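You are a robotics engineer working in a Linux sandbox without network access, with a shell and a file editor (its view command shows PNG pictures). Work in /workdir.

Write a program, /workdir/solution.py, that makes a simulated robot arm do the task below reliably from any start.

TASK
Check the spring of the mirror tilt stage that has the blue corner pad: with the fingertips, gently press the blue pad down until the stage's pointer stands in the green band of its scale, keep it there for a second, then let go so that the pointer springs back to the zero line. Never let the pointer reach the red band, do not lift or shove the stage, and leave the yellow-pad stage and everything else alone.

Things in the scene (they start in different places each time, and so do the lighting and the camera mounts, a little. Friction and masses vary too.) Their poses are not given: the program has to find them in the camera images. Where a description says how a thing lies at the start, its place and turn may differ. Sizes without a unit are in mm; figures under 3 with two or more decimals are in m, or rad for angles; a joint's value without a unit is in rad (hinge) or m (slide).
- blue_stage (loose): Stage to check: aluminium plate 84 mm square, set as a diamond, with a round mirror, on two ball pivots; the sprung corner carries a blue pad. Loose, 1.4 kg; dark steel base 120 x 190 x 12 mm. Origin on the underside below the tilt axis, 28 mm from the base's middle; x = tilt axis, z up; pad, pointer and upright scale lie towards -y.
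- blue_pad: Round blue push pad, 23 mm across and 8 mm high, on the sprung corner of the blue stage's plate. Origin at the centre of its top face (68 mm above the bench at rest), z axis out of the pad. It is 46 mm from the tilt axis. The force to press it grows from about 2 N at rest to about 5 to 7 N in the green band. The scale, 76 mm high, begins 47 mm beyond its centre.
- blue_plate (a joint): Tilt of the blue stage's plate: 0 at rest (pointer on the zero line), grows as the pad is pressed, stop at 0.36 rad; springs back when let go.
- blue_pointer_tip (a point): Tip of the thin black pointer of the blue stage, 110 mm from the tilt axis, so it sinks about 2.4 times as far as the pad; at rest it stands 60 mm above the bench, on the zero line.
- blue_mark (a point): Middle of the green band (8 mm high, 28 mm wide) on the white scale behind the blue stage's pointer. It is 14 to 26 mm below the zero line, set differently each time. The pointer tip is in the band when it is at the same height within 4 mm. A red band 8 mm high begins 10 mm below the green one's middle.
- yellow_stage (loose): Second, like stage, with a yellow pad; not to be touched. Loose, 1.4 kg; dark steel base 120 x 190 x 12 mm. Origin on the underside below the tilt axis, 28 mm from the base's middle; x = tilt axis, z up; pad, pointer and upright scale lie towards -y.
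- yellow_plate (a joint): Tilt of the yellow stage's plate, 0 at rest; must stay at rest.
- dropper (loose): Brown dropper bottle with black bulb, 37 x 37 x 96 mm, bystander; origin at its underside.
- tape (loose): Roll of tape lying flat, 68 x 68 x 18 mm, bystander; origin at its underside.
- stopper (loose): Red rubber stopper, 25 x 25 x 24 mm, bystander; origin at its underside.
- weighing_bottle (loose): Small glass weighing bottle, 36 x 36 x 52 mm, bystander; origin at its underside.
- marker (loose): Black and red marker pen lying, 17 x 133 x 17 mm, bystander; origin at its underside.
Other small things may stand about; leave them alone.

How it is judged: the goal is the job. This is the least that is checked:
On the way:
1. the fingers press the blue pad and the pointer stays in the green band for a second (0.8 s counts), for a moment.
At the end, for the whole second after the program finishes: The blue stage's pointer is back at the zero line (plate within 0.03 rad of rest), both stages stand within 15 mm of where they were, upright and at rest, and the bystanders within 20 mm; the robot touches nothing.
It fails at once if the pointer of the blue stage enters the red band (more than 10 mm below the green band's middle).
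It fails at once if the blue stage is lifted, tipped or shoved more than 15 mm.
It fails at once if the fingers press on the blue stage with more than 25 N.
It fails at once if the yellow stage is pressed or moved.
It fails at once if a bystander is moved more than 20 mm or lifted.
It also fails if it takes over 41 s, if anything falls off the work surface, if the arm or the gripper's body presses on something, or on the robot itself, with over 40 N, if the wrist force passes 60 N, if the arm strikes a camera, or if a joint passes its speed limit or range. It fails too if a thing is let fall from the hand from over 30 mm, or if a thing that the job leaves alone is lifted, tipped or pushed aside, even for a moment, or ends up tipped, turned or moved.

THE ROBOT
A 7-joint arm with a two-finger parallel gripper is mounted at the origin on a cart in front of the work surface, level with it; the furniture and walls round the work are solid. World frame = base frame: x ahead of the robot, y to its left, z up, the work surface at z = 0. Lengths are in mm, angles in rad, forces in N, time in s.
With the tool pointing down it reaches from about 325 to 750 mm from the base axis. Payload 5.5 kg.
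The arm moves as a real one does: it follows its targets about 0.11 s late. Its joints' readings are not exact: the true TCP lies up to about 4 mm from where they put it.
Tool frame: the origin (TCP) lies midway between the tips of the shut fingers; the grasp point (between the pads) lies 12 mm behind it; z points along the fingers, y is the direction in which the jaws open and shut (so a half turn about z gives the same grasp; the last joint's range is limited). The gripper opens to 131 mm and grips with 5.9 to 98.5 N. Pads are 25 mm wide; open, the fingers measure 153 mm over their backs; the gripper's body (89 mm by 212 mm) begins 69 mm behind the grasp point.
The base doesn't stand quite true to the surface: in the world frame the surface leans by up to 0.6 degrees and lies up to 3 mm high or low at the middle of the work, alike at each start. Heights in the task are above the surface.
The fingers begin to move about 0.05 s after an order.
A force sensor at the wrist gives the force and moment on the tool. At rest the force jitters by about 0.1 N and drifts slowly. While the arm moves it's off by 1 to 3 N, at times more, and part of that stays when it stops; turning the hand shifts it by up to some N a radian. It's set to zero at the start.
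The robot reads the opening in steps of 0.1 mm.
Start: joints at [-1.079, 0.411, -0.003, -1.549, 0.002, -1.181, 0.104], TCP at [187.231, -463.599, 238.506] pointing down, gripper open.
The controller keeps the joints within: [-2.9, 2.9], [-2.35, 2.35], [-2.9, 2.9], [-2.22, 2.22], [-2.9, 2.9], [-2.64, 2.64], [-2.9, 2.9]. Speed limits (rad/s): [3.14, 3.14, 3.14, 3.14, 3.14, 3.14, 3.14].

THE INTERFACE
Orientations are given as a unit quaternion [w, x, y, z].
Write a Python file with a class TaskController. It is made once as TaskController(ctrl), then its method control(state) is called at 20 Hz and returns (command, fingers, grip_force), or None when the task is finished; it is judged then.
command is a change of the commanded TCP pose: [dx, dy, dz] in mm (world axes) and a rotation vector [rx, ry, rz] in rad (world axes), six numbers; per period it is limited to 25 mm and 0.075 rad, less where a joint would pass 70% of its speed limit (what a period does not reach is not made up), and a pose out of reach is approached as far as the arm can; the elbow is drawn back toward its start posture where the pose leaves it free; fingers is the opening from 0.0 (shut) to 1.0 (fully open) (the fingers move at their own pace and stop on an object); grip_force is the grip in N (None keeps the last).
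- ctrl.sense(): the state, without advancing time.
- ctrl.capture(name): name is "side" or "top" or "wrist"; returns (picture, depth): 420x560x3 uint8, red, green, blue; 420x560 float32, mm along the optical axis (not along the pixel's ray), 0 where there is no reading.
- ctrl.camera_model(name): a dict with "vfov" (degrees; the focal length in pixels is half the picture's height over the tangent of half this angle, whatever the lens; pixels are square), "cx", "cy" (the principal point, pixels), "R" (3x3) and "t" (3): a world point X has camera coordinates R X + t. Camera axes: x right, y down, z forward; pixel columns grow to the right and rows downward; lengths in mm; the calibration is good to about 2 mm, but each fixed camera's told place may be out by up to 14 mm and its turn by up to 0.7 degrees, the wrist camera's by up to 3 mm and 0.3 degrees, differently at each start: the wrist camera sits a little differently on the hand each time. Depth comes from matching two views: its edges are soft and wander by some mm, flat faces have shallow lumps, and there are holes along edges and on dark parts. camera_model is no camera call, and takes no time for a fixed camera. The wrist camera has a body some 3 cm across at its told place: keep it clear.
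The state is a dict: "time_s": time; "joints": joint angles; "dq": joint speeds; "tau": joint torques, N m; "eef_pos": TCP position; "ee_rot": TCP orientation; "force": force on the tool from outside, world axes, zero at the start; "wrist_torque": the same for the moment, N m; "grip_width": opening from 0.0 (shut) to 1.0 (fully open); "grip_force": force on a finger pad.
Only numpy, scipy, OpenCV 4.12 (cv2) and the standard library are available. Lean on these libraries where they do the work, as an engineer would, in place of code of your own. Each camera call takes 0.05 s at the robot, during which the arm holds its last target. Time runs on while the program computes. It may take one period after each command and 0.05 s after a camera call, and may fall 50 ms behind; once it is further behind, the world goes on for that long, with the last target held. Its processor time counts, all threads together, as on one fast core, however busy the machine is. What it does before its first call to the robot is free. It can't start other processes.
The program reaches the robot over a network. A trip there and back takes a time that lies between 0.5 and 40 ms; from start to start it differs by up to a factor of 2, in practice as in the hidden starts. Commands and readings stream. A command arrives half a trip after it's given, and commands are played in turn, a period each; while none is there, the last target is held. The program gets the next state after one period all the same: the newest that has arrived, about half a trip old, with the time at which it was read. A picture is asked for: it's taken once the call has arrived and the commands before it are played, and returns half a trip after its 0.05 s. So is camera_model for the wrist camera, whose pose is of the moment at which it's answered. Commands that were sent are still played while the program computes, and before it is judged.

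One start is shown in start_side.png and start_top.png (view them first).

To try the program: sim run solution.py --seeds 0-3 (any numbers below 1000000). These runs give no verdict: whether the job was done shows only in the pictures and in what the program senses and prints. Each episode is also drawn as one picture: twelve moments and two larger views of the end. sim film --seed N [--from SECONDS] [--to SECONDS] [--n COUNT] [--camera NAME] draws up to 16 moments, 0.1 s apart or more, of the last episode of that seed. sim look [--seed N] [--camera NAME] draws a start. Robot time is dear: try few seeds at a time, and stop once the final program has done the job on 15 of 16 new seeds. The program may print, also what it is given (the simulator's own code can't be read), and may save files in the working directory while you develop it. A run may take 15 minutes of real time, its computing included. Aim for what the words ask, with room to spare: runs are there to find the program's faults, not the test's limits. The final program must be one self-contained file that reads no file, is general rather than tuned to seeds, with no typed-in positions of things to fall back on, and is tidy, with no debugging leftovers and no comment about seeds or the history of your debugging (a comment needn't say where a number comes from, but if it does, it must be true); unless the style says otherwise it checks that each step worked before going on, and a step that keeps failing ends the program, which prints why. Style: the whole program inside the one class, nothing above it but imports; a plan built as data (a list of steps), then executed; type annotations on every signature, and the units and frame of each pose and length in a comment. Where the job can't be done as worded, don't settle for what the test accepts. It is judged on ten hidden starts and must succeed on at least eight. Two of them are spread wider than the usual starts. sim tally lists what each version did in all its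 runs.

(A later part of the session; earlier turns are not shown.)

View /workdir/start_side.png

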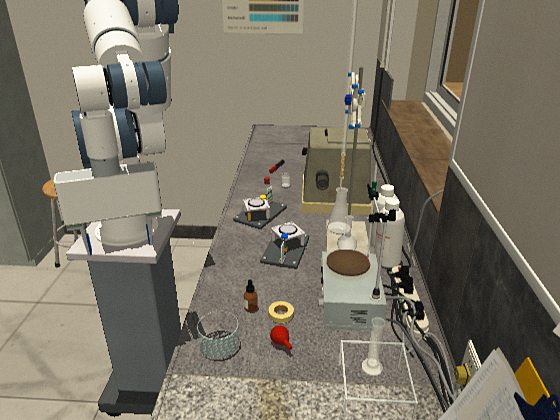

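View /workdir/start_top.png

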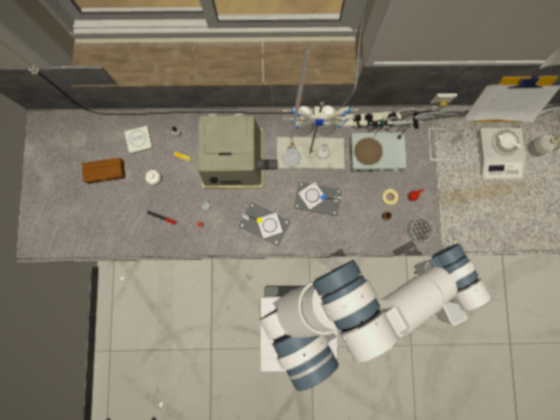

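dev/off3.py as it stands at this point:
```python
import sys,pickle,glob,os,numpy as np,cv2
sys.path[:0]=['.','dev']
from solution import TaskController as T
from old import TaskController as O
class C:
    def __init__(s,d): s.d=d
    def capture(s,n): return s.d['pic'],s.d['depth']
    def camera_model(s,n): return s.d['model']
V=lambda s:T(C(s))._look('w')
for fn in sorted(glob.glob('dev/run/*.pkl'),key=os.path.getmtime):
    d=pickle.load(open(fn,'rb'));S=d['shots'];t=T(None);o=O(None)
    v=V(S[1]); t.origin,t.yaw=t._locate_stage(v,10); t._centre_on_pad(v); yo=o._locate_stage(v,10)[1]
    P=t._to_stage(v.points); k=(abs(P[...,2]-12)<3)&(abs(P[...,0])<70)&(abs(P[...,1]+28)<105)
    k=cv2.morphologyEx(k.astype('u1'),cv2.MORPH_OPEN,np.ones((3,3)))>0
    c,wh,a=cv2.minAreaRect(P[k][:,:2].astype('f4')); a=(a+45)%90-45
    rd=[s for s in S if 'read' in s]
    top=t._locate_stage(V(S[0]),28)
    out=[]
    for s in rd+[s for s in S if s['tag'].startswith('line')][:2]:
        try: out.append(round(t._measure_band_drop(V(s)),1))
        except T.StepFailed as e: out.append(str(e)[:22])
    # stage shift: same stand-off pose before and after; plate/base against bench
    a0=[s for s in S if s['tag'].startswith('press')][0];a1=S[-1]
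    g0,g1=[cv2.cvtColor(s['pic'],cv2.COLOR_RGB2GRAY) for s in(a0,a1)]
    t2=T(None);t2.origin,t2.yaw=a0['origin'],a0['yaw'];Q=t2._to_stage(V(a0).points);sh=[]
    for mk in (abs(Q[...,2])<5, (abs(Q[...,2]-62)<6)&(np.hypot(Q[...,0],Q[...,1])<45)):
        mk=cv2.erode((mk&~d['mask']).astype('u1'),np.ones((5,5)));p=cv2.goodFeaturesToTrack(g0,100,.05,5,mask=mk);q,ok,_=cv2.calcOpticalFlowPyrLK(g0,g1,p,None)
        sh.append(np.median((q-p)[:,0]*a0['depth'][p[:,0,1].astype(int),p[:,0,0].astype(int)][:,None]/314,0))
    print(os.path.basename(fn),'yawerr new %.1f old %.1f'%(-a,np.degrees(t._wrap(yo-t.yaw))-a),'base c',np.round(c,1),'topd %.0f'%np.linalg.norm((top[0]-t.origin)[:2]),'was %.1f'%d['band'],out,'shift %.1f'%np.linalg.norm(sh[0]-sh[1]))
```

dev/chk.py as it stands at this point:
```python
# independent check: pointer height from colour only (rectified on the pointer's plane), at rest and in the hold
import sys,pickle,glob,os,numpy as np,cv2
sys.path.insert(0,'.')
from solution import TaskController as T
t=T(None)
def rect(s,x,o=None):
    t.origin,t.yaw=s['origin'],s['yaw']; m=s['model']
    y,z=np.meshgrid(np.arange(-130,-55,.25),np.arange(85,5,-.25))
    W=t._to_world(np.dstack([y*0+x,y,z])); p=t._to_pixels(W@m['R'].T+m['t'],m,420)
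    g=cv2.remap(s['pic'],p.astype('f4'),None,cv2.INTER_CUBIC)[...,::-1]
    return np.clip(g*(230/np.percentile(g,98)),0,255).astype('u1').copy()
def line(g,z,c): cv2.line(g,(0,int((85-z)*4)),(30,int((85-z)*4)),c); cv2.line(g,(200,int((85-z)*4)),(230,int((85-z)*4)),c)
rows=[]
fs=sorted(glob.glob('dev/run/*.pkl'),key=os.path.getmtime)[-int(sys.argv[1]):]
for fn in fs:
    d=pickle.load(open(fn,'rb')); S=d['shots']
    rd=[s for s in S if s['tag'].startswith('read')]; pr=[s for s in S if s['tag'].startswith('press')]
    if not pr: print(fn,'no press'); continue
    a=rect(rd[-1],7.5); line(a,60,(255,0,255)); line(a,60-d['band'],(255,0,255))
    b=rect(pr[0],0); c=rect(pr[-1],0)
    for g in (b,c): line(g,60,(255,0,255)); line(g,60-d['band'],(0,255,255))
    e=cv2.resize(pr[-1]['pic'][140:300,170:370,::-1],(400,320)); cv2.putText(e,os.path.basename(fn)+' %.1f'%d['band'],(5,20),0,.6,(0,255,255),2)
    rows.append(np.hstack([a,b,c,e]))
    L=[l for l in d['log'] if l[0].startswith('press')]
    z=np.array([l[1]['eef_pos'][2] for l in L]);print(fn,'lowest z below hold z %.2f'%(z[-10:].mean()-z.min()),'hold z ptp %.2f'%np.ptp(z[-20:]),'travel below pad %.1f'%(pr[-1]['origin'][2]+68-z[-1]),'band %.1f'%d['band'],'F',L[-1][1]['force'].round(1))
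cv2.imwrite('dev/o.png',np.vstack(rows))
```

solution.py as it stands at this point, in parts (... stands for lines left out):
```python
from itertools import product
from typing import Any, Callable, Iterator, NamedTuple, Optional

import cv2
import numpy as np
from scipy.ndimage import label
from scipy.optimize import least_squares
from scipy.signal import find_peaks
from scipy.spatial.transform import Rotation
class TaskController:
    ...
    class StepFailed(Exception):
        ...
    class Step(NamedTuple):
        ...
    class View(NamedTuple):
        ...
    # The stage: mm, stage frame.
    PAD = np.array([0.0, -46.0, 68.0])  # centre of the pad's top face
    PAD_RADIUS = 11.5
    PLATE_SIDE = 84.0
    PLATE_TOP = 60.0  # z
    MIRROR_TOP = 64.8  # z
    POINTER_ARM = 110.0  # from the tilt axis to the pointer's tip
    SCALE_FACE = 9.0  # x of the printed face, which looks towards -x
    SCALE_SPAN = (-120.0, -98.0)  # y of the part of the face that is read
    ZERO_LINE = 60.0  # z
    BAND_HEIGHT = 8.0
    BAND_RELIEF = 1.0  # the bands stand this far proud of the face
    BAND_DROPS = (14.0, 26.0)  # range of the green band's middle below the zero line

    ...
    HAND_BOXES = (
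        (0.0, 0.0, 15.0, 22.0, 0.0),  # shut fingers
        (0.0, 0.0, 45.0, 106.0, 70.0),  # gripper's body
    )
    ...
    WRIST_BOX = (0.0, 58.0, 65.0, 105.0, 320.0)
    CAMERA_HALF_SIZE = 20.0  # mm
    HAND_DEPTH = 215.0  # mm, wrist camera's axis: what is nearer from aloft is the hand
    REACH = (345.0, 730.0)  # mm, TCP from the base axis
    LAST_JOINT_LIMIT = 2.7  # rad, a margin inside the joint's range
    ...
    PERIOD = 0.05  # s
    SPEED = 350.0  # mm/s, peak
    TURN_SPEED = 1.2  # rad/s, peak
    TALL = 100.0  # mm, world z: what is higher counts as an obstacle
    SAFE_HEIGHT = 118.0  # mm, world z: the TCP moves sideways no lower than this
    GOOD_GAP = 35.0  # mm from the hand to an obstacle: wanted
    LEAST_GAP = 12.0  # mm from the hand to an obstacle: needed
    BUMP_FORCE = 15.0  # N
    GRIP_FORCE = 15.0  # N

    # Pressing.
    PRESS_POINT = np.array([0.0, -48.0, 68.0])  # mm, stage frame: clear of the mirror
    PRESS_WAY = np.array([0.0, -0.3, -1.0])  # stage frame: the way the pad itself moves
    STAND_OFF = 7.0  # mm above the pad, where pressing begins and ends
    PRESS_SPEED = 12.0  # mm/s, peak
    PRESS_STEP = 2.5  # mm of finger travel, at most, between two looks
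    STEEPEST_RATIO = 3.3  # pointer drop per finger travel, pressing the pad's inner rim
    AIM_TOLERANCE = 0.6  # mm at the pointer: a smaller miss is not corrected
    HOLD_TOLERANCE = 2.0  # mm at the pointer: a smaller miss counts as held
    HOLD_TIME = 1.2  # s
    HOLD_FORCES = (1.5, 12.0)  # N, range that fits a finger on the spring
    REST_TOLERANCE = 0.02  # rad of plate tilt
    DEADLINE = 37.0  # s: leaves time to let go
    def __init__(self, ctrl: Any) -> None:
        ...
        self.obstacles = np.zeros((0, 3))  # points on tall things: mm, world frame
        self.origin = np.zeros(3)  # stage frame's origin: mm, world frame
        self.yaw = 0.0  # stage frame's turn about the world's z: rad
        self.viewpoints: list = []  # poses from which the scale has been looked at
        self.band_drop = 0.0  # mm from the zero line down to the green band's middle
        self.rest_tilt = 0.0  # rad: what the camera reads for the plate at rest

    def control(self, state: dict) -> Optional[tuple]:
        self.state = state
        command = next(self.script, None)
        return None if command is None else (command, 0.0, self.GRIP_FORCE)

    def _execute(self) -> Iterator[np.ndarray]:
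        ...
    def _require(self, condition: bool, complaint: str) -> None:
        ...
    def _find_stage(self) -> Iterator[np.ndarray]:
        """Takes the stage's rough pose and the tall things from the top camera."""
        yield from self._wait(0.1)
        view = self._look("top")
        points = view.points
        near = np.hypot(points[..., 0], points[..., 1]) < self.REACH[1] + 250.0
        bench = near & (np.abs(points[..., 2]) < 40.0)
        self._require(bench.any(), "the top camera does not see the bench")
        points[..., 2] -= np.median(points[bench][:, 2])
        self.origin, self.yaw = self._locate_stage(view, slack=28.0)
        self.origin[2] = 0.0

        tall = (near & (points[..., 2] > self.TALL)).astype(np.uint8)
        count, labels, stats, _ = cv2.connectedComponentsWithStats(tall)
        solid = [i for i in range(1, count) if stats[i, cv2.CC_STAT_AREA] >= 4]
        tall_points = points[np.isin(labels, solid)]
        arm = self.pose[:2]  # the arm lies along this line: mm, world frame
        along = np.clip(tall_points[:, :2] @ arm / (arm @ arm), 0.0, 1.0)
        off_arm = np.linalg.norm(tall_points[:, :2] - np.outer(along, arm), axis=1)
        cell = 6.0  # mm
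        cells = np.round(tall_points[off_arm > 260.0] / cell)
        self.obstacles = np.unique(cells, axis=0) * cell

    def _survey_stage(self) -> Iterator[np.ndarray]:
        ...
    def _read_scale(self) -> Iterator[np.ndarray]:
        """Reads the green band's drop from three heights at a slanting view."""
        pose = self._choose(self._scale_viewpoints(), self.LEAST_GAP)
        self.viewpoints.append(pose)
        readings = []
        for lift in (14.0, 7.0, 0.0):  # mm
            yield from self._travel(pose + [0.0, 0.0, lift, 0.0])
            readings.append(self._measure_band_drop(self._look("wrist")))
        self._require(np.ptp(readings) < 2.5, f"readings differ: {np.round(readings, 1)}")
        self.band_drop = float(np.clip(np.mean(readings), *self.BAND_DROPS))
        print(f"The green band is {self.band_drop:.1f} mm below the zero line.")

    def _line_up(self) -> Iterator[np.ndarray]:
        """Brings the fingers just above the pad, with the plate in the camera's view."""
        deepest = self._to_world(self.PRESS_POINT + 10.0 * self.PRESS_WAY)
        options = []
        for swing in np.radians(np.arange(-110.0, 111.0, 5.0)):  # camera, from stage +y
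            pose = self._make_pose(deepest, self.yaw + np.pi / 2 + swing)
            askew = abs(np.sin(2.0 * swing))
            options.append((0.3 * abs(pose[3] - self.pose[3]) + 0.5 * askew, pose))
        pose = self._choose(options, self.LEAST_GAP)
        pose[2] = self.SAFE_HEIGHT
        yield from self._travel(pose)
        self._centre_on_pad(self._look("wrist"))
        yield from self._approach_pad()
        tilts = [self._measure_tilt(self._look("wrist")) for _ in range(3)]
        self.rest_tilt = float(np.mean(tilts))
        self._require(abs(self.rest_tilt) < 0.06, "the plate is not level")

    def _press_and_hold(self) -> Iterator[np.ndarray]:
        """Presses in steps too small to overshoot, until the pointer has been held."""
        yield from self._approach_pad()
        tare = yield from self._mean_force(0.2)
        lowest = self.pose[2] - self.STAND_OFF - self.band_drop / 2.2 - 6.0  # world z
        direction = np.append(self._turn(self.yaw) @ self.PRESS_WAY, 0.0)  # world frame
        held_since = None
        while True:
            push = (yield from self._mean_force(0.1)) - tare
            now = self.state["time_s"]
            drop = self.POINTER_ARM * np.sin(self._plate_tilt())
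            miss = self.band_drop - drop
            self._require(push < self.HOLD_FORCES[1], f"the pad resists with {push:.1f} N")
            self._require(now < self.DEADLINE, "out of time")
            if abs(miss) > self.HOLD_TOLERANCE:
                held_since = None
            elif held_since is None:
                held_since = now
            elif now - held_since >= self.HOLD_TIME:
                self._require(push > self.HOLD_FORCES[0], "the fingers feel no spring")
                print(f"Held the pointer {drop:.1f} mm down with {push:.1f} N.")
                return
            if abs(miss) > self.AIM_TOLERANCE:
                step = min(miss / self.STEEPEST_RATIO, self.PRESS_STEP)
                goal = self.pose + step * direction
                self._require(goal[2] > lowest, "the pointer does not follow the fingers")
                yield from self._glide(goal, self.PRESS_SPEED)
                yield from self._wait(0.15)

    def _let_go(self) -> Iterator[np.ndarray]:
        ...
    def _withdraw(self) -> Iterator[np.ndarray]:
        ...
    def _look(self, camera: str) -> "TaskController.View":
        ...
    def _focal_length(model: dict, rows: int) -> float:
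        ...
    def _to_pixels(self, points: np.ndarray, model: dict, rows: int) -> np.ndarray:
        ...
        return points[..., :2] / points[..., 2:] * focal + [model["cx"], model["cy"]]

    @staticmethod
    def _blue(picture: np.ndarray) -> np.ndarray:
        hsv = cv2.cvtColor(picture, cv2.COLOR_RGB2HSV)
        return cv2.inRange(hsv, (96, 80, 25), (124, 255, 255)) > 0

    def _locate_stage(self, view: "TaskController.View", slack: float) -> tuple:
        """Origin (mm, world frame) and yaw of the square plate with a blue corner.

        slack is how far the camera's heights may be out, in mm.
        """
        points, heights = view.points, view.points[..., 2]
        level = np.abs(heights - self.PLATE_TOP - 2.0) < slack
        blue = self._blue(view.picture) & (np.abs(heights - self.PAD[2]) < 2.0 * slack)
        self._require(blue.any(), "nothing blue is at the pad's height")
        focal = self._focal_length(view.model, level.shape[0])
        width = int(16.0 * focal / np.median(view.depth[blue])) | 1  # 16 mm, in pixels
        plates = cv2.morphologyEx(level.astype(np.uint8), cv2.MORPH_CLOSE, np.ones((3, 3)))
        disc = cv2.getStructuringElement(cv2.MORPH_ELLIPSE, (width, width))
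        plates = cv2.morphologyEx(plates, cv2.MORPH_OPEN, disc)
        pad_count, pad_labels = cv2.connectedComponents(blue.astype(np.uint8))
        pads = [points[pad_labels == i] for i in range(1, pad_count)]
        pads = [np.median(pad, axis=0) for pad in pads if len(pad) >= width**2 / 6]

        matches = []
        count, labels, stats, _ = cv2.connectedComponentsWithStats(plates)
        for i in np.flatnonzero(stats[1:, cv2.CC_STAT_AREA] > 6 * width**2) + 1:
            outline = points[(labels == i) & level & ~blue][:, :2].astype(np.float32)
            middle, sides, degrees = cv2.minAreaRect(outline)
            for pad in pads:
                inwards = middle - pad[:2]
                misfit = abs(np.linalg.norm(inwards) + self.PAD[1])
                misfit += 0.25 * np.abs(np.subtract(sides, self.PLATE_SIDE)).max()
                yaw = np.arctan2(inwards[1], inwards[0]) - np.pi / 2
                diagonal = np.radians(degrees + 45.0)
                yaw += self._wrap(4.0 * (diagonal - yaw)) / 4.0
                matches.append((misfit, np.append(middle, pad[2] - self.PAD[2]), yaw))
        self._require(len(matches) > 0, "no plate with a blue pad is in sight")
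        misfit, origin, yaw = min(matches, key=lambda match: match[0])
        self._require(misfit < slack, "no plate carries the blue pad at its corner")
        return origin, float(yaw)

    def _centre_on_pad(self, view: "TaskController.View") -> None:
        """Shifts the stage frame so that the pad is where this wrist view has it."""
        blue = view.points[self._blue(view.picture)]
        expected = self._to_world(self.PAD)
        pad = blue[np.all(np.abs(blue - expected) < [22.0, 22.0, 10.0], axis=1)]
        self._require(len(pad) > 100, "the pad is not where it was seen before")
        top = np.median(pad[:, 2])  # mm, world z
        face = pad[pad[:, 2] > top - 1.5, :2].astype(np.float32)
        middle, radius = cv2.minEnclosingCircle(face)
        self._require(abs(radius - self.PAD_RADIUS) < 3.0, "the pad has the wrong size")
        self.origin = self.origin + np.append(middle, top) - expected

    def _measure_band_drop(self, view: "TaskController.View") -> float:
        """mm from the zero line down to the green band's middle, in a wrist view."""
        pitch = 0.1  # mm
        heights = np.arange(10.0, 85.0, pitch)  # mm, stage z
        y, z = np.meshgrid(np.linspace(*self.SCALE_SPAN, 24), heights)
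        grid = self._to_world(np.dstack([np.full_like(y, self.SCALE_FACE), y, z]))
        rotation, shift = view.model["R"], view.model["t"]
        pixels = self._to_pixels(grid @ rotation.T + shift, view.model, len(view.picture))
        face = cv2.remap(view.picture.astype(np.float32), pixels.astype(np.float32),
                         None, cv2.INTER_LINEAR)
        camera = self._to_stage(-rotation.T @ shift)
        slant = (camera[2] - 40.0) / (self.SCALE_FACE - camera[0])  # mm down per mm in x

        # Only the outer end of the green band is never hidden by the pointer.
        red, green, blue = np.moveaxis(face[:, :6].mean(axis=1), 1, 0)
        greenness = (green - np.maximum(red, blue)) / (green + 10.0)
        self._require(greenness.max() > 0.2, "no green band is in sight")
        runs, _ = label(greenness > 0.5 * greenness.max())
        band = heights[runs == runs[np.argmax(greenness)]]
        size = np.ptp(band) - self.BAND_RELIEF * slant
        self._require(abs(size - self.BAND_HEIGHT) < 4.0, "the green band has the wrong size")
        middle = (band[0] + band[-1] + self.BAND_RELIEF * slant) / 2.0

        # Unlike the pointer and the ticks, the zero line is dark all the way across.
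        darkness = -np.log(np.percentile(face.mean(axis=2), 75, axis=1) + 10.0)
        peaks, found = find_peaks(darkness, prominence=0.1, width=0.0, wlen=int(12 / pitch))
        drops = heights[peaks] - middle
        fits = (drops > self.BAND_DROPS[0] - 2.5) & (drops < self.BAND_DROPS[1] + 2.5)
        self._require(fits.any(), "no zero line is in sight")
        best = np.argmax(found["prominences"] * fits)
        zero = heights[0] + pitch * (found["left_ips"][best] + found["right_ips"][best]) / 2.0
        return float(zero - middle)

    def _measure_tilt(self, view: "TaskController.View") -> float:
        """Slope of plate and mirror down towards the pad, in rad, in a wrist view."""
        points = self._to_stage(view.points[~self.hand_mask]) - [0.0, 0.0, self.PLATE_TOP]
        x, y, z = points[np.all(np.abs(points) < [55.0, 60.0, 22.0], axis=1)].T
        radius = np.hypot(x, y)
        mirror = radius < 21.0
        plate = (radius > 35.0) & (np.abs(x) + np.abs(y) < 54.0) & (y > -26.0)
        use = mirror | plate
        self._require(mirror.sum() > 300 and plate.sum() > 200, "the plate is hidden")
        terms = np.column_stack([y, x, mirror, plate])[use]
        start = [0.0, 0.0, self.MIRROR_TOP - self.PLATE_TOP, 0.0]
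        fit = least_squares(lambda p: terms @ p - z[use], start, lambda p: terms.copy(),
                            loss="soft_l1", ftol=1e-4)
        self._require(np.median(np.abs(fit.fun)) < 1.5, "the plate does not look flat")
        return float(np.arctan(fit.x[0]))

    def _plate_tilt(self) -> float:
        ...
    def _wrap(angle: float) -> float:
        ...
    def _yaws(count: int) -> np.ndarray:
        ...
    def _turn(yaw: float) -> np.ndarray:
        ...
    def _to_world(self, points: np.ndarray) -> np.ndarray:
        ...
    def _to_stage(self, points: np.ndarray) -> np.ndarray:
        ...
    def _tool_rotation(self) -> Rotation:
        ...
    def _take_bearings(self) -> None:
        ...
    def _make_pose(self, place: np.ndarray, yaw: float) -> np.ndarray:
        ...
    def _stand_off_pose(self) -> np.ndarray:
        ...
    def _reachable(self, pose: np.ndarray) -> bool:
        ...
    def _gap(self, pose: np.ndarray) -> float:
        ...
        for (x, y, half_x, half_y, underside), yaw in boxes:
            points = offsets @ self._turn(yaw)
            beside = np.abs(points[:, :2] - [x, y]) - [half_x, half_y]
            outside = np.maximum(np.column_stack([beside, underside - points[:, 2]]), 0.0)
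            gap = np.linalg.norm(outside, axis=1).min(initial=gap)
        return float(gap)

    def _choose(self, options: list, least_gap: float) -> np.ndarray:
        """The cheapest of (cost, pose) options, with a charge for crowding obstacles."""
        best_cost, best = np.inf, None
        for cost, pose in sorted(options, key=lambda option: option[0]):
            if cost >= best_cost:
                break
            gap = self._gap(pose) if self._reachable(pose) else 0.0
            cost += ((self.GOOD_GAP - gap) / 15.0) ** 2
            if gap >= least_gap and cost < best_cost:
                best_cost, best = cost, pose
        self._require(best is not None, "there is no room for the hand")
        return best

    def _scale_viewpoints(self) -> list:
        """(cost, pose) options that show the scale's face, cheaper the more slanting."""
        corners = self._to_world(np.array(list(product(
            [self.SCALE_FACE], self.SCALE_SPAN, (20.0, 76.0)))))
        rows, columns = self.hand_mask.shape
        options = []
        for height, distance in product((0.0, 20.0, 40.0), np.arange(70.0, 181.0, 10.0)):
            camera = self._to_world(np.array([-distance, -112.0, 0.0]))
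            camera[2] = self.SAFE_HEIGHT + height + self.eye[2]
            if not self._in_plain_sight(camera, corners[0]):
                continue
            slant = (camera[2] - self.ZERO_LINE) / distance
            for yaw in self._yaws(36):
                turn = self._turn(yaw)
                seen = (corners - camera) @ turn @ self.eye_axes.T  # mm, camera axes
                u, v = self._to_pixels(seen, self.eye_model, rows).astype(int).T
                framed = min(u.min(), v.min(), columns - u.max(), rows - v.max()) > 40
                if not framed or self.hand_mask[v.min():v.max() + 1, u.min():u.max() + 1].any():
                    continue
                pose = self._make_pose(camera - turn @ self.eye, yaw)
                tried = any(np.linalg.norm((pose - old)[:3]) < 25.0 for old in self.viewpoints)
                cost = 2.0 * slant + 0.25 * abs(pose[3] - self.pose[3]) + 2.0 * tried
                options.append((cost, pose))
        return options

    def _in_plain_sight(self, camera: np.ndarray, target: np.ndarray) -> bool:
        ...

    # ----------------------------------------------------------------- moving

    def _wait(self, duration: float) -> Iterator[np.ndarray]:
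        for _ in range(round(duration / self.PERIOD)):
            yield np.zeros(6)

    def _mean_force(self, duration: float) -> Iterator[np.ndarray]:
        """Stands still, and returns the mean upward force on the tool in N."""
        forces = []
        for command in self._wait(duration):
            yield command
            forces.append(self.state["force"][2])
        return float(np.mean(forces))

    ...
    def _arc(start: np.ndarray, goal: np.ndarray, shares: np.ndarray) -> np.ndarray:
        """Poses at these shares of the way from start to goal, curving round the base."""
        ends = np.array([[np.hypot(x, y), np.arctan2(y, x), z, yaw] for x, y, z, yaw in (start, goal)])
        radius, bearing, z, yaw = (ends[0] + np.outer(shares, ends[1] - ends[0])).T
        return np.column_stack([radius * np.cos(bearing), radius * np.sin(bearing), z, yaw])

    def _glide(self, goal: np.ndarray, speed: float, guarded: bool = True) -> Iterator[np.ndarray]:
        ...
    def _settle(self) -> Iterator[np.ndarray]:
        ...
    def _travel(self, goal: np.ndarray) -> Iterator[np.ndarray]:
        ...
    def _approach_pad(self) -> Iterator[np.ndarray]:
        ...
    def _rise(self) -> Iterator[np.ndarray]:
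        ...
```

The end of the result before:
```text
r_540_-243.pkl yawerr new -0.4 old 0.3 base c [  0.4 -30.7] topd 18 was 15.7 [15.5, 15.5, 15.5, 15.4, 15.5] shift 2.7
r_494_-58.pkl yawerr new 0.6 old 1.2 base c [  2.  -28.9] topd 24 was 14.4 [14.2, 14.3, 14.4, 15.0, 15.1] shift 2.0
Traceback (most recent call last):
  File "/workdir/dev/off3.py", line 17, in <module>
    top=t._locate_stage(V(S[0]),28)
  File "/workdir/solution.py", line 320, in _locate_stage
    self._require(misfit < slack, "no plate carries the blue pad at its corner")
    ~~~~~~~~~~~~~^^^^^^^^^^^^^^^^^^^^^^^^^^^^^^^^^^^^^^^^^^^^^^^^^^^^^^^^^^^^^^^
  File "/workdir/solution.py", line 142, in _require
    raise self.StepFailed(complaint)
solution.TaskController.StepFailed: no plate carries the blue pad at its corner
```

```bash
cd /workdir; python3 - <<'E'
s=open('dev/off3.py').read()
s=s.replace("top=t._locate_stage(V(S[0]),28)","tt=T(C(S[0]));tt.pose=np.array([188,-462,235,0.]);list(tt._find_stage());top=[tt.origin]")
s=s.replace("sh.append(np.median((q-p)[:,0]*a0['depth'][p[:,0,1].astype(int),p[:,0,0].astype(int)][:,None]/314,0))",
"""z=0 if not sh else 64
        def hit(px,m):
            r=np.c_[(px[:,0]-[m['cx'],m['cy']])/314,np.ones(len(px))]@m['R'];c=-m['R'].T@m['t'];return (c+r*((z-c[2])/r[:,2:]))[:,:2]
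        sh.append(np.median(hit(q,a1['model'])-hit(p,a0['model']),0))""")
s=s.replace("'shift %.1f'%np.linalg.norm(sh[0]-sh[1])","'shift %.1f'%np.linalg.norm(sh[0]-sh[1]),np.round(sh,1).tolist()")
open('dev/off3.py','w').write(s)
E
python3 dev/off3.py
```

```text
r_540_-243.pkl yawerr new -0.4 old 0.3 base c [  0.4 -30.7] topd 19 was 15.7 [15.5, 15.5, 15.5, 15.4, 15.5] shift 3.4 [[-0.2, 1.8], [-1.0, -1.4]]
r_494_-58.pkl yawerr new 0.6 old 1.2 base c [  2.  -28.9] topd 21 was 14.4 [14.2, 14.3, 14.4, 15.0, 15.1] shift 1.8 [[0.3, -0.1], [-1.3, 0.6]]
r_437_226.pkl yawerr new -1.5 old 0.9 base c [  1.3 -26.5] topd 13 was 16.0 [21.2, 21.2, 21.2, 'no green band is in si', 'no green band is in si'] shift 1.4 [[0.1, 0.1], [-1.3, 0.1]]
r_489_-110.pkl yawerr new 0.9 old -0.6 base c [  1.6 -29.4] topd 22 was 19.5 [20.1, 20.1, 20.1, 20.6, 20.9] shift 0.0 [[0.1, 0.1], [0.1, 0.1]]
r_415_-221.pkl yawerr new -0.7 old 0.8 base c [  1.3 -29.6] topd 10 was 20.9 [20.4, 20.6, 20.7, 20.9, 20.9] shift 0.6 [[-0.3, -0.1], [-0.9, -0.2]]
r_551_-66.pkl yawerr new -1.2 old -3.0 base c [ -1.3 -29.6] topd 11 was 23.3 [24.5, 24.5, 24.5, 24.9, 25.0] shift 0.1 [[0.1, -0.1], [0.0, -0.1]]
r_446_229.pkl yawerr new -1.3 old -1.3 base c [ -0.2 -30.2] topd 16 was 14.7 [14.9, 15.2, 21.3, 'no green band is in si', 'no green band is in si'] shift 0.1 [[0.1, 0.0], [0.1, -0.0]]
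r_578_-30.pkl yawerr new 0.1 old -0.8 base c [  0.2 -26.8] topd 9 was 25.0 [25.5, 25.3, 25.5, 'no green band is in si', 'no green band is in si'] shift 0.1 [[0.1, 0.0], [0.1, 0.0]]
```

```bash
cd /workdir; python3 - <<'E'
s=open('solution.py').read()
a=s.index('    def _measure_band_drop'); b=s.index('    def _measure_tilt')
s=s[:a]+'''    def _scale_face(self, view: "TaskController.View", heights: np.ndarray) -> np.ndarray:
        """The scale seen square on: a row per height (mm, stage z), outer edge first.

        Of several slight skews, the one that levels the printed lines best is taken.
        """
        y, z = np.meshgrid(np.linspace(*self.SCALE_SPAN, 24), heights)  # mm, stage frame
        picture = view.picture.astype(np.float32)
        faces = []
        for skew in np.linspace(-0.16, 0.16, 17):
            grid = np.dstack([np.full_like(y, self.SCALE_FACE), y, z + skew * (y - y.mean())])
            seen = self._to_world(grid) @ view.model["R"].T + view.model["t"]
            pixels = self._to_pixels(seen, view.model, len(picture)).astype(np.float32)
            faces.append(cv2.remap(picture, pixels, None, cv2.INTER_LINEAR))
        return max(faces, key=lambda face: np.sum(np.diff(face.mean(axis=1), axis=0) ** 2))

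    def _dark_lines(self, strip: np.ndarray, heights: np.ndarray) -> tuple[np.ndarray, np.ndarray]:
        """Heights (mm, stage z) and contrasts of the dark lines that span a strip of scale."""
        darkness = -np.log(np.percentile(strip.max(axis=2), 75, axis=1) + 10.0)
        window = int(12.0 / (heights[1] - heights[0]))  # 12 mm, in rows
        _, lines = find_peaks(darkness, prominence=0.15, width=0.0, wlen=window)
        rows = (lines["left_ips"] + lines["right_ips"]) / 2.0
        return np.interp(rows, np.arange(len(heights)), heights), lines["prominences"]

    def _measure_band_drop(self, view: "TaskController.View") -> float:
        """mm from the zero line down to the green band's middle, in a wrist view."""
        heights = np.arange(10.0, 85.0, 0.2)  # mm, stage z
        face = self._scale_face(view, heights)
        camera = self._to_stage(-view.model["R"].T @ view.model["t"])
        # What stands in front of the face seems lower, by this many mm for each mm.
        slant = (camera[2] - self.ZERO_LINE) / (self.SCALE_FACE - camera[0])

        # Only the outer end of the green band is never hidden by the pointer.
        red, green, blue = face[:, :6].mean(axis=1).T
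        greenness = (green - np.maximum(red, blue)) / (green + 10.0)
        self._require(greenness.max() > 0.2, "no green band is in sight")
        runs, _ = label(greenness > 0.5 * greenness.max())
        band = heights[runs == runs[np.argmax(greenness)]]
        size = np.ptp(band) - self.BAND_RELIEF * slant
        self._require(abs(size - self.BAND_HEIGHT) < 4.0, "the green band has the wrong size")
        middle = (band[0] + band[-1] + self.BAND_RELIEF * slant) / 2.0
        print('   slant %.2f size %.1f mid %.1f'%(slant,size,middle),[[(round(float(h-middle),1),round(float(c),2)) for h,c in zip(*self._dark_lines(f,heights)) if h>middle-6] for f in (face,face[:,15:])])
        return 0

'''+s[b:]
s=s.replace('-0.3, -1.0','-0.35, -1.0')
open('solution.py','w').write(s)
E
python3 dev/off3.py | cut -c1-230
```

```text
   slant 1.53 size 9.1 mid 45.5 [[(-1.5, 0.16), (6.9, 0.19), (10.4, 0.32), (15.9, 0.63)], [(-1.3, 0.19), (9.0, 0.96), (16.0, 0.6)]]
   slant 1.48 size 8.7 mid 45.6 [[(-1.6, 0.16), (7.0, 0.19), (10.4, 0.43), (15.9, 0.64)], [(9.3, 1.01), (16.0, 0.64)]]
   slant 1.44 size 8.8 mid 46.0 [[(-1.5, 0.16), (10.5, 0.49), (15.9, 0.68)], [(-1.4, 0.17), (9.5, 1.06), (16.1, 0.64)]]
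   slant 2.61 size 10.2 mid 46.7 [[(5.3, 0.25), (15.8, 0.81)], [(3.1, 0.8), (15.8, 0.8)]]
   slant 2.17 size 10.0 mid 46.0 [[(5.5, 0.5), (15.9, 0.86)], [(5.5, 1.1), (15.9, 0.89)]]
r_540_-243.pkl yawerr new -0.4 old 0.3 base c [  0.4 -30.7] topd 19 was 15.7 [0, 0, 0, 0, 0] shift 3.4 [[-0.2, 1.8], [-1.0, -1.4]]
   slant 1.23 size 8.2 mid 39.9 [[(-2.9, 0.44), (9.3, 0.32), (14.4, 0.52)], [(-2.0, 0.32), (8.6, 0.79), (14.5, 0.54)]]
   slant 1.18 size 8.4 mid 39.8 [[(-2.0, 0.27), (9.2, 0.36), (14.4, 0.66)], [(-2.0, 0.33), (8.8, 0.81), (14.4, 0.6)]]
   slant 1.15 size 8.2 mid 40.7 [[(-2.2, 0.27), (9.3, 0.32), (14.4, 0.62)], [(-2.2, 0.33), (8.8, 0.88), (14.5, 0.67)]]
   slant 2.59 size 9.4 mid 38.3 [[(1.2, 0.45), (15.3, 0.62)], [(1.7, 0.66), (15.4, 0.61)]]
   slant 2.15 size 9.3 mid 38.8 [[(4.2, 0.69), (15.3, 0.76)], [(4.6, 0.87), (15.6, 0.76), (40.1, 0.48)]]
r_494_-58.pkl yawerr new 0.6 old 1.2 base c [  2.  -28.9] topd 21 was 14.4 [0, 0, 0, 0, 0] shift 1.8 [[0.3, -0.1], [-1.3, 0.6]]
   slant 1.32 size 8.3 mid 45.5 [[(-2.7, 0.53), (15.6, 0.74), (21.6, 0.73)], [(15.6, 0.93)]]
   slant 1.27 size 8.1 mid 44.5 [[(-2.5, 0.53), (15.9, 0.73), (21.7, 0.77)], [(-3.3, 0.19), (15.8, 0.98)]]
   slant 1.25 size 8.2 mid 44.9 [[(-2.7, 0.53), (15.9, 0.75), (21.5, 0.8)], [(-3.4, 0.18), (15.9, 1.0)]]
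r_437_226.pkl yawerr new -1.5 old 0.9 base c [  1.3 -26.5] topd 13 was 16.0 [0, 0, 0, 'no green band is in si', 'no green band is in si'] shift 1.4 [[0.1, 0.1], [-1.3, 0.1]]
   slant 1.37 size 9.0 mid 39.3 [[(-1.9, 0.2), (15.1, 0.37), (20.2, 0.61)], [(-1.6, 0.22), (14.4, 1.06), (20.3, 0.57)]]
   slant 1.33 size 9.1 mid 38.1 [[(-2.0, 0.19), (15.1, 0.37), (20.1, 0.68)], [(-1.7, 0.23), (14.2, 1.19), (20.3, 0.7)]]
   slant 1.29 size 9.1 mid 38.0 [[(-2.1, 0.19), (14.9, 0.47), (20.2, 0.75)], [(-1.8, 0.21), (14.5, 1.21), (20.8, 0.92)]]
   slant 2.62 size 10.8 mid 29.2 [[(7.1, 1.01), (20.2, 0.52), (50.5, 0.19)], [(6.7, 1.06), (19.5, 0.41)]]
   slant 2.10 size 10.3 mid 32.8 [[(-3.8, 0.16), (10.0, 1.04), (20.8, 0.72)], [(-4.0, 0.16), (10.0, 1.05), (20.0, 0.65), (45.5, 0.2)]]
r_489_-110.pkl yawerr new 0.9 old -0.6 base c [  1.6 -29.4] topd 22 was 19.5 [0, 0, 0, 0, 0] shift 0.0 [[0.1, 0.1], [0.1, 0.1]]
   slant 1.38 size 9.8 mid 38.9 [[(-3.9, 0.35), (15.5, 0.36), (20.6, 0.58)], [(-3.9, 0.31), (14.0, 0.77), (20.5, 0.61)]]
   slant 1.33 size 9.7 mid 38.4 [[(-3.7, 0.35), (15.7, 0.39), (20.8, 0.63)], [(-3.6, 0.32), (14.6, 0.8), (20.9, 0.62)]]
   slant 1.29 size 9.7 mid 38.5 [[(-3.5, 0.38), (15.9, 0.46), (20.9, 0.71)], [(-3.6, 0.38), (14.8, 0.84), (20.9, 0.69)]]
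   slant 2.63 size 11.8 mid 39.1 [[(-4.3, 0.19), (8.9, 0.35), (21.9, 0.59)], [(-4.3, 0.2), (9.1, 0.8), (22.1, 0.67)]]
   slant 2.15 size 11.0 mid 38.7 [[(-3.6, 0.26), (11.0, 0.51), (21.7, 0.75)], [(-3.2, 0.26), (11.4, 1.06), (22.0, 0.82)]]
r_415_-221.pkl yawerr new -0.7 old 0.8 base c [  1.3 -29.6] topd 10 was 20.9 [0, 0, 0, 0, 0] shift 0.6 [[-0.3, -0.1], [-0.9, -0.2]]
   slant 1.69 size 9.9 mid 37.8 [[(-4.3, 0.34), (15.5, 0.33), (24.7, 0.6)], [(-4.3, 0.34), (16.9, 0.71), (24.7, 0.61)]]
   slant 1.65 size 9.6 mid 37.8 [[(-4.1, 0.35), (15.7, 0.34), (18.9, 0.16), (24.7, 0.64)], [(-4.2, 0.34), (17.2, 0.73), (24.7, 0.7)]]
   slant 1.60 size 9.4 mid 37.7 [[(-3.9, 0.36), (15.6, 0.2), (19.1, 0.35), (24.8, 0.69)], [(-4.0, 0.32), (17.5, 0.76), (24.8, 0.7)]]
   slant 2.61 size 11.2 mid 36.6 [[(11.3, 0.65), (24.1, 0.59)], [(11.1, 0.86), (23.8, 0.66)]]
   slant 2.14 size 10.3 mid 35.5 [[(-4.6, 0.36), (15.0, 0.71), (25.5, 0.78)], [(-4.6, 0.35), (15.4, 1.22), (25.5, 0.77)]]
r_551_-66.pkl yawerr new -1.2 old -3.0 base c [ -1.3 -29.6] topd 11 was 23.3 [0, 0, 0, 0, 0] shift 0.1 [[0.1, -0.1], [0.0, -0.1]]
   slant 1.49 size 8.3 mid 41.8 [[(-2.6, 0.45), (15.3, 0.6), (21.9, 0.49)], [(-2.6, 0.42), (15.1, 0.89), (21.9, 0.41)]]
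   slant 1.41 size 8.2 mid 41.9 [[(-2.5, 0.46), (15.5, 0.58), (21.7, 0.53)], [(-2.3, 0.38), (15.4, 0.98), (21.7, 0.49)]]
   slant 1.38 size 8.2 mid 41.9 [[(-2.4, 0.47), (15.8, 0.58), (21.7, 0.58)], [(-2.4, 0.37), (15.6, 0.99), (21.7, 0.53)]]
r_446_229.pkl yawerr new -1.3 old -1.3 base c [ -0.2 -30.2] topd 16 was 14.7 [0, 0, 0, 'no green band is in si', 'no green band is in si'] shift 0.1 [[0.1, 0.0], [0.1, -0.0]]
   slant 1.36 size 8.8 mid 34.8 [[(-2.6, 0.47), (20.3, 0.42), (25.5, 0.68)], [(-2.5, 0.52), (19.2, 0.83), (25.6, 0.72)]]
   slant 1.32 size 8.9 mid 35.8 [[(-2.5, 0.45), (20.4, 0.43), (25.5, 0.77)], [(-2.4, 0.46), (19.3, 0.85), (25.5, 0.77)]]
   slant 1.29 size 8.9 mid 35.5 [[(-2.4, 0.51), (20.5, 0.43), (25.6, 0.78)], [(-2.4, 0.52), (19.6, 0.87), (25.7, 0.77)]]
r_578_-30.pkl yawerr new 0.1 old -0.8 base c [  0.2 -26.8] topd 9 was 25.0 [0, 0, 0, 'no green band is in si', 'no green band is in si'] shift 0.1 [[0.1, 0.0], [0.1, 0.0]]
```

```bash
cd /workdir; python3 - <<'E'
s=open('solution.py').read()
def rep(a,b):
    global s
    assert s.count(a)==1,a
    s=s.replace(a,b)
a=s.index("        print('   slant"); b=s.index('    def _measure_tilt')
s=s[:a]+'''
        # The zero line is the highest line across the face with the pointer just under it.
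        pointer_lines = self._dark_lines(face[:, 15:], heights)
        low, high = self.BAND_DROPS
        for zero in self._dark_lines(face, heights)[::-1]:
            misses = np.abs(zero - self.POINTER_GAP * slant - pointer_lines)
            if low - 2.5 < zero - middle < high + 2.5 and np.any(misses < 1.0 + 0.4 * slant):
                return float(zero - middle)
        raise self.StepFailed("the zero line and the pointer on it are not in sight")

'''+s[b:]
rep('-> tuple[np.ndarray, np.ndarray]:\n        """Heights (mm, stage z) and contrasts of the dark lines that span a strip of scale."""','-> np.ndarray:\n        """Heights (mm, stage z, rising) of the dark lines that span a strip of the scale."""')
rep('heights), lines["prominences"]','heights)')
rep('prominence=0.15','prominence=0.25')
rep('self.BAND_HEIGHT) < 4.0','self.BAND_HEIGHT) < 5.0')
rep('''    SCALE_FACE = 9.0''','''    POINTER_GAP = 4.6  # the pointer stands this far in front of the scale's face
    SCALE_FACE = 9.0''')
rep('from typing import Any, Callable, Iterator,','from typing import Any, Callable, Generator, Iterator,')
rep('def _mean_force(self, duration: float) -> Iterator[np.ndarray]:','def _mean_force(self, duration: float) -> Generator[np.ndarray, None, float]:')
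rep('Optional[tuple]:','Optional[tuple[np.ndarray, float, float]]:')
rep('slack: float) -> tuple:','slack: float) -> tuple[np.ndarray, float]:')
rep('options: list, least','options: list[tuple[float, np.ndarray]], least')
rep('def _scale_viewpoints(self) -> list:','def _scale_viewpoints(self) -> list[tuple[float, np.ndarray]]:')
rep('count, labels, stats, _ = cv2.connectedComponentsWithStats(plates)','_, labels, stats, _ = cv2.connectedComponentsWithStats(plates)')
rep('''        ends = np.array([[np.hypot(x, y), np.arctan2(y, x), z, yaw] for x, y, z, yaw in (start, goal)])
''','''        x, y, z, yaw = np.array([start, goal]).T
        ends = np.column_stack([np.hypot(x, y), np.arctan2(y, x), z, yaw])
''')
rep('''        self._require(np.ptp(readings) < 2.5,''','''        self._require(np.ptp(readings) < 2.0,''')
rep('''                step = min(miss / self.STEEPEST_RATIO, self.PRESS_STEP)
''','''                step = min(miss / self.STEEPEST_RATIO, self.PRESS_STEP)  # mm down
''')
rep('''/ 2.2 - 6.0  # world z''','''/ 2.2 - 6.0  # mm, world z''')
rep('''        deepest = self._to_world(self.PRESS_POINT + 10.0 * self.PRESS_WAY)
''','''        deepest = self._to_world(self.PRESS_POINT + 10.0 * self.PRESS_WAY)  # mm, world frame
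''')
rep('''        corners = self._to_world(np.array(list(product(
            [self.SCALE_FACE], self.SCALE_SPAN, (20.0, 76.0)))))
''','''        outline = product([self.SCALE_FACE], self.SCALE_SPAN, (20.0, 76.0))  # mm, stage frame
        corners = self._to_world(np.array(list(outline)))  # mm, world frame
''')
rep('''np.array([-distance, -112.0, 0.0]))
''','''np.array([-distance, -112.0, 0.0]))  # mm, world frame
''')
rep('''        expected = self._to_world(self.PAD)
''','''        expected = self._to_world(self.PAD)  # mm, world frame
''')
rep('''        camera = self._to_stage(-view.model["R"].T @ view.model["t"])
''','''        camera = self._to_stage(-view.model["R"].T @ view.model["t"])  # mm, stage frame
''')
rep('''        points = self._to_stage(view.points[~self.hand_mask]) -''','''        # mm, stage axes, from the middle of the plate's top face
        points = self._to_stage(view.points[~self.hand_mask]) -''')
rep('''        tall = (near &''','''        # Tall things, without specks of noise and without the robot's own arm.
        tall = (near &''')
rep('''        matches = []
''','''        # Pair each plate with each pad; the pad tells which of the diagonals is y.
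        matches = []
''')
open('solution.py','w').write(s)

c=open('dev/chk.py').read()
c=c.replace("a=rect(rd[-1],7.5); line(a,60,(255,0,255)); line(a,60-d['band'],(255,0,255))",
"""a=rect(rd[-1],9); f=a[:,45:120].astype(float); g=np.clip(f[...,1]-np.maximum(f[...,0],f[...,2])-15,0,None).mean(1); g=g>.25*g.max(); zc=85-np.flatnonzero(g).mean()/4
    for z in (zc,zc+d['band']): cv2.line(a,(0,int((85-z)*4)),(25,int((85-z)*4)),(255,0,255),2); cv2.line(a,(135,int((85-z)*4)),(160,int((85-z)*4)),(255,0,255),2)""")
open('dev/chk.py','w').write(c)
E
python3 dev/off3.py | cut -c1-200; awk 'length>100' solution.py; cat solution.py dev/wrap.py > dev/dev.py; rm dev/run/*;  sim run dev/dev.py --seeds 2,11,13,28 | grep -v 'withdraw\|let go\|find the\|drawn'; python3 dev/chk.py 4; python3 dev/off3.py
```

View /workdir/dev/o.png

```text
r_540_-243.pkl yawerr new -0.4 old 0.3 base c [  0.4 -30.7] topd 19 was 15.7 [15.9, 15.9, 15.9, 15.8, 15.9] shift 3.4 [[-0.2, 1.8], [-1.0, -1.4]]
r_494_-58.pkl yawerr new 0.6 old 1.2 base c [  2.  -28.9] topd 21 was 14.4 [14.4, 14.4, 14.4, 15.3, 15.3] shift 1.8 [[0.3, -0.1], [-1.3, 0.6]]
r_437_226.pkl yawerr new -1.5 old 0.9 base c [  1.3 -26.5] topd 13 was 16.0 [21.6, 21.7, 21.5, 'no green band is in si', 'no green band is in si'] shift 1.4 [[0.1, 0.1], [-1.3, 0.1]]
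r_489_-110.pkl yawerr new 0.9 old -0.6 base c [  1.6 -29.4] topd 22 was 19.5 [20.2, 20.1, 20.2, 20.2, 20.8] shift 0.0 [[0.1, 0.1], [0.1, 0.1]]
r_415_-221.pkl yawerr new -0.7 old 0.8 base c [  1.3 -29.6] topd 10 was 20.9 [20.6, 20.8, 20.9, 21.9, 21.7] shift 0.6 [[-0.3, -0.1], [-0.9, -0.2]]
r_551_-66.pkl yawerr new -1.2 old -3.0 base c [ -1.3 -29.6] topd 11 was 23.3 [24.7, 24.7, 24.8, 24.1, 25.5] shift 0.1 [[0.1, -0.1], [0.0, -0.1]]
r_446_229.pkl yawerr new -1.3 old -1.3 base c [ -0.2 -30.2] topd 16 was 14.7 [21.9, 21.7, 21.7, 'no green band is in si', 'no green band is in si'] shift 0.1 [[0.1, 0.0], [0.1, -0.0]]
r_578_-30.pkl yawerr new 0.1 old -0.8 base c [  0.2 -26.8] topd 9 was 25.0 [25.5, 25.5, 25.6, 'no green band is in si', 'no green band is in si'] shift 0.1 [[0.1, 0.0], [0.1, 0.0]]
seed 2: ran (23.78 s, 0.82 s of it while the program computed)
  peaks (forces smoothed over 0.04 s; joint_speed as a share of its limit): {'wrist_N': 7.58, 'joint_speed': 0.38}
  printed:
      [6.5] measure the  pose [510.35 234.62 230.     3.14] gap 35 q7 -2.46 stage [438.1 231.3  -3.1] 0.307
    The green band is 21.5 mm below the zero line.
      [9.5] read the sca pose [374.41  26.92 118.     2.44] gap 35 q7 -2.29 stage [438.1 231.3  -3.1] 0.307
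      [13.3] line up over pose [453.9  183.87  73.25   1.88] gap 35 q7 -1.44 stage [440.1 227.3  -1.7] 0.307
    Held the pointer 22.0 mm down with 6.6 N.
      [19.4] press and ho pose [455.5  178.82  58.12   1.88] gap 35 q7 -1.44 stage [440.1 227.3  -1.7] 0.307
    The plate sprang back to -0.001 rad.
    Done.
      reads [21.5, 21.5, 21.5] drops [-0.0, 0.1, -0.1, 2.0, 8.7, 15.3, 19.9, 20.4, 21.8, 22.0, 22.0, -0.1]
       /workdir/dev/run/r_440_227.pkl
seed 11: ran (23.6 s, 0.94 s of it while the program computed)
  peaks (forces smoothed over 0.04 s; joint_speed as a share of its limit): {'wrist_N': 8.4, 'joint_speed': 0.4}
  printed:
      [4.1] measure the  pose [3.7425e+02 2.1316e+02 2.3000e+02 2.6000e-01] gap 35 q7 0.43 stage [449.2 226.   -1.1] -2.999
    The green band is 21.9 mm below the zero line.
      [8.9] read the sca pose [537.39 405.65 138.    -0.7 ] gap 30 q7 1.51 stage [449.2 226.   -1.1] -2.999
      [13.4] line up over pose [440.09 275.64  73.05  -1.43] gap 35 q7 2.06 stage [446.5 230.6  -2. ] -2.999
    Held the pointer 22.3 mm down with 7.0 N.
      [19.4] press and ho pose [439.35 280.78  58.22  -1.43] gap 35 q7 2.09 stage [446.5 230.6  -2. ] -2.999
    The plate sprang back to -0.001 rad.
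    Done.
      reads [21.8, 21.8, 22.0] drops [-0.1, -0.1, 0.1, 3.5, 10.1, 16.4, 20.6, 20.9, 22.0, 22.3, 22.3, -0.1]
       /workdir/dev/run/r_446_230.pkl
seed 13: ran (23.23 s, 0.9 s of it while the program computed)
  peaks (forces smoothed over 0.04 s; joint_speed as a share of its limit): {'wrist_N': 8.51, 'joint_speed': 0.48}
  printed:
      [2.9] measure the  pose [ 4.7673e+02 -1.7580e+02  2.3000e+02  2.6000e-01] gap 35 q7 -0.43 stage [ 523.3 -173.6   -0.9] -2.889
    The green band is 26.0 mm below the zero line.
      [7.5] read the sca pose [ 5.8922e+02  9.4900e+00  1.5800e+02 -5.2000e-01] gap 35 q7 0.68 stage [ 523.3 -173.6   -0.9] -2.889
      [11.3] line up over pose [ 5.1160e+02 -1.2857e+02  7.4030e+01  2.5000e-01] gap 35 q7 -0.36 stage [ 523.  -172.7   -1. ] -2.889
    Held the pointer 25.7 mm down with 7.7 N.
      [18.8] press and ho pose [ 5.0992e+02 -1.2203e+02  5.4770e+01  2.5000e-01] gap 35 q7 -0.39 stage [ 523.  -172.7   -1. ] -2.889
    The plate sprang back to -0.003 rad.
    Done.
      reads [26.3, 26.3, 26.4] drops [-0.1, -0.2, -0.1, -0.1, 2.6, 8.7, 15.4, 21.3, 24.8, 25.6, 25.7, 25.7, 25.8, 25.9, 25.7, -0.3]
       /workdir/dev/run/r_522_-172.pkl
seed 28: ran (24.9 s, 0.68 s of it while the program computed)
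  peaks (forces smoothed over 0.04 s; joint_speed as a share of its limit): {'wrist_N': 6.88, 'joint_speed': 0.46}
  printed:
      [4.8] measure the  pose [388.88 373.64 230.    -1.05] gap 35 q7 1.98 stage [423.8 306.6   1.2] -4.085
    The green band is 24.1 mm below the zero line.
      [9.1] read the sca pose [535.65 212.14 158.    -0.  ] gap 35 q7 0.54 stage [423.8 306.6   1.2] -4.085
      [13.2] line up over pose [463.64 332.52  75.41  -0.94] gap 35 q7 1.66 stage [4.268e+02 3.058e+02 4.000e-01] -4.085
    Held the pointer 24.4 mm down with 6.5 N.
      [20.4] press and ho pose [469.13 336.51  56.02  -0.94] gap 35 q7 1.69 stage [4.268e+02 3.058e+02 4.000e-01] -4.085
    The plate sprang back to -0.000 rad.
    Done.
      reads [24.1, 24.1, 24.0] drops [-0.1, -0.1, -0.2, -0.0, 1.3, 7.8, 13.8, 20.1, 22.9, 23.1, 24.2, 24.3, 24.3, 24.4, -0.1]
       /workdir/dev/run/r_426_305.pkl
4 run
dev/run/r_440_227.pkl lowest z below hold z 0.12 hold z ptp 0.78 travel below pad 7.7 band 21.5 F [-1.7  2.   6.9]
dev/run/r_446_230.pkl lowest z below hold z 0.11 hold z ptp 0.63 travel below pad 7.4 band 21.9 F [ 1.  -0.3  7.2]
dev/run/r_426_305.pkl lowest z below hold z 0.06 hold z ptp 0.71 travel below pad 11.2 band 24.1 F [-0.3  0.7  6.8]
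dev/run/r_522_-172.pkl lowest z below hold z 0.02 hold z ptp 0.42 travel below pad 11.4 band 26.0 F [-1.7 -2.   7.8]
r_440_227.pkl yawerr new -2.2 old 1.7 base c [  1.1 -28. ] topd 13 was 21.5 [21.5, 21.5, 21.5, 'no green band is in si', 'no green band is in si'] shift 0.0 [[-0.1, 0.0], [-0.1, 0.0]]
r_446_230.pkl yawerr new 0.3 old -0.7 base c [  0.  -28.8] topd 17 was 21.9 [21.8, 21.8, 22.0, 'no green band is in si', 'no green band is in si'] shift 0.1 [[0.4, 0.3], [0.3, 0.2]]
r_426_305.pkl yawerr new 1.5 old -0.5 base c [  0.3 -29.8] topd 16 was 24.1 [24.1, 24.1, 24.0, 25.5, 25.4] shift 0.2 [[-0.1, -0.0], [-0.2, 0.2]]
r_522_-172.pkl yawerr new -0.5 old 0.4 base c [ -1.2 -29.1] topd 18 was 26.0 [26.3, 26.3, 26.4, 27.8, 27.4] shift 0.3 [[0.1, -0.2], [-0.2, -0.2]]
```

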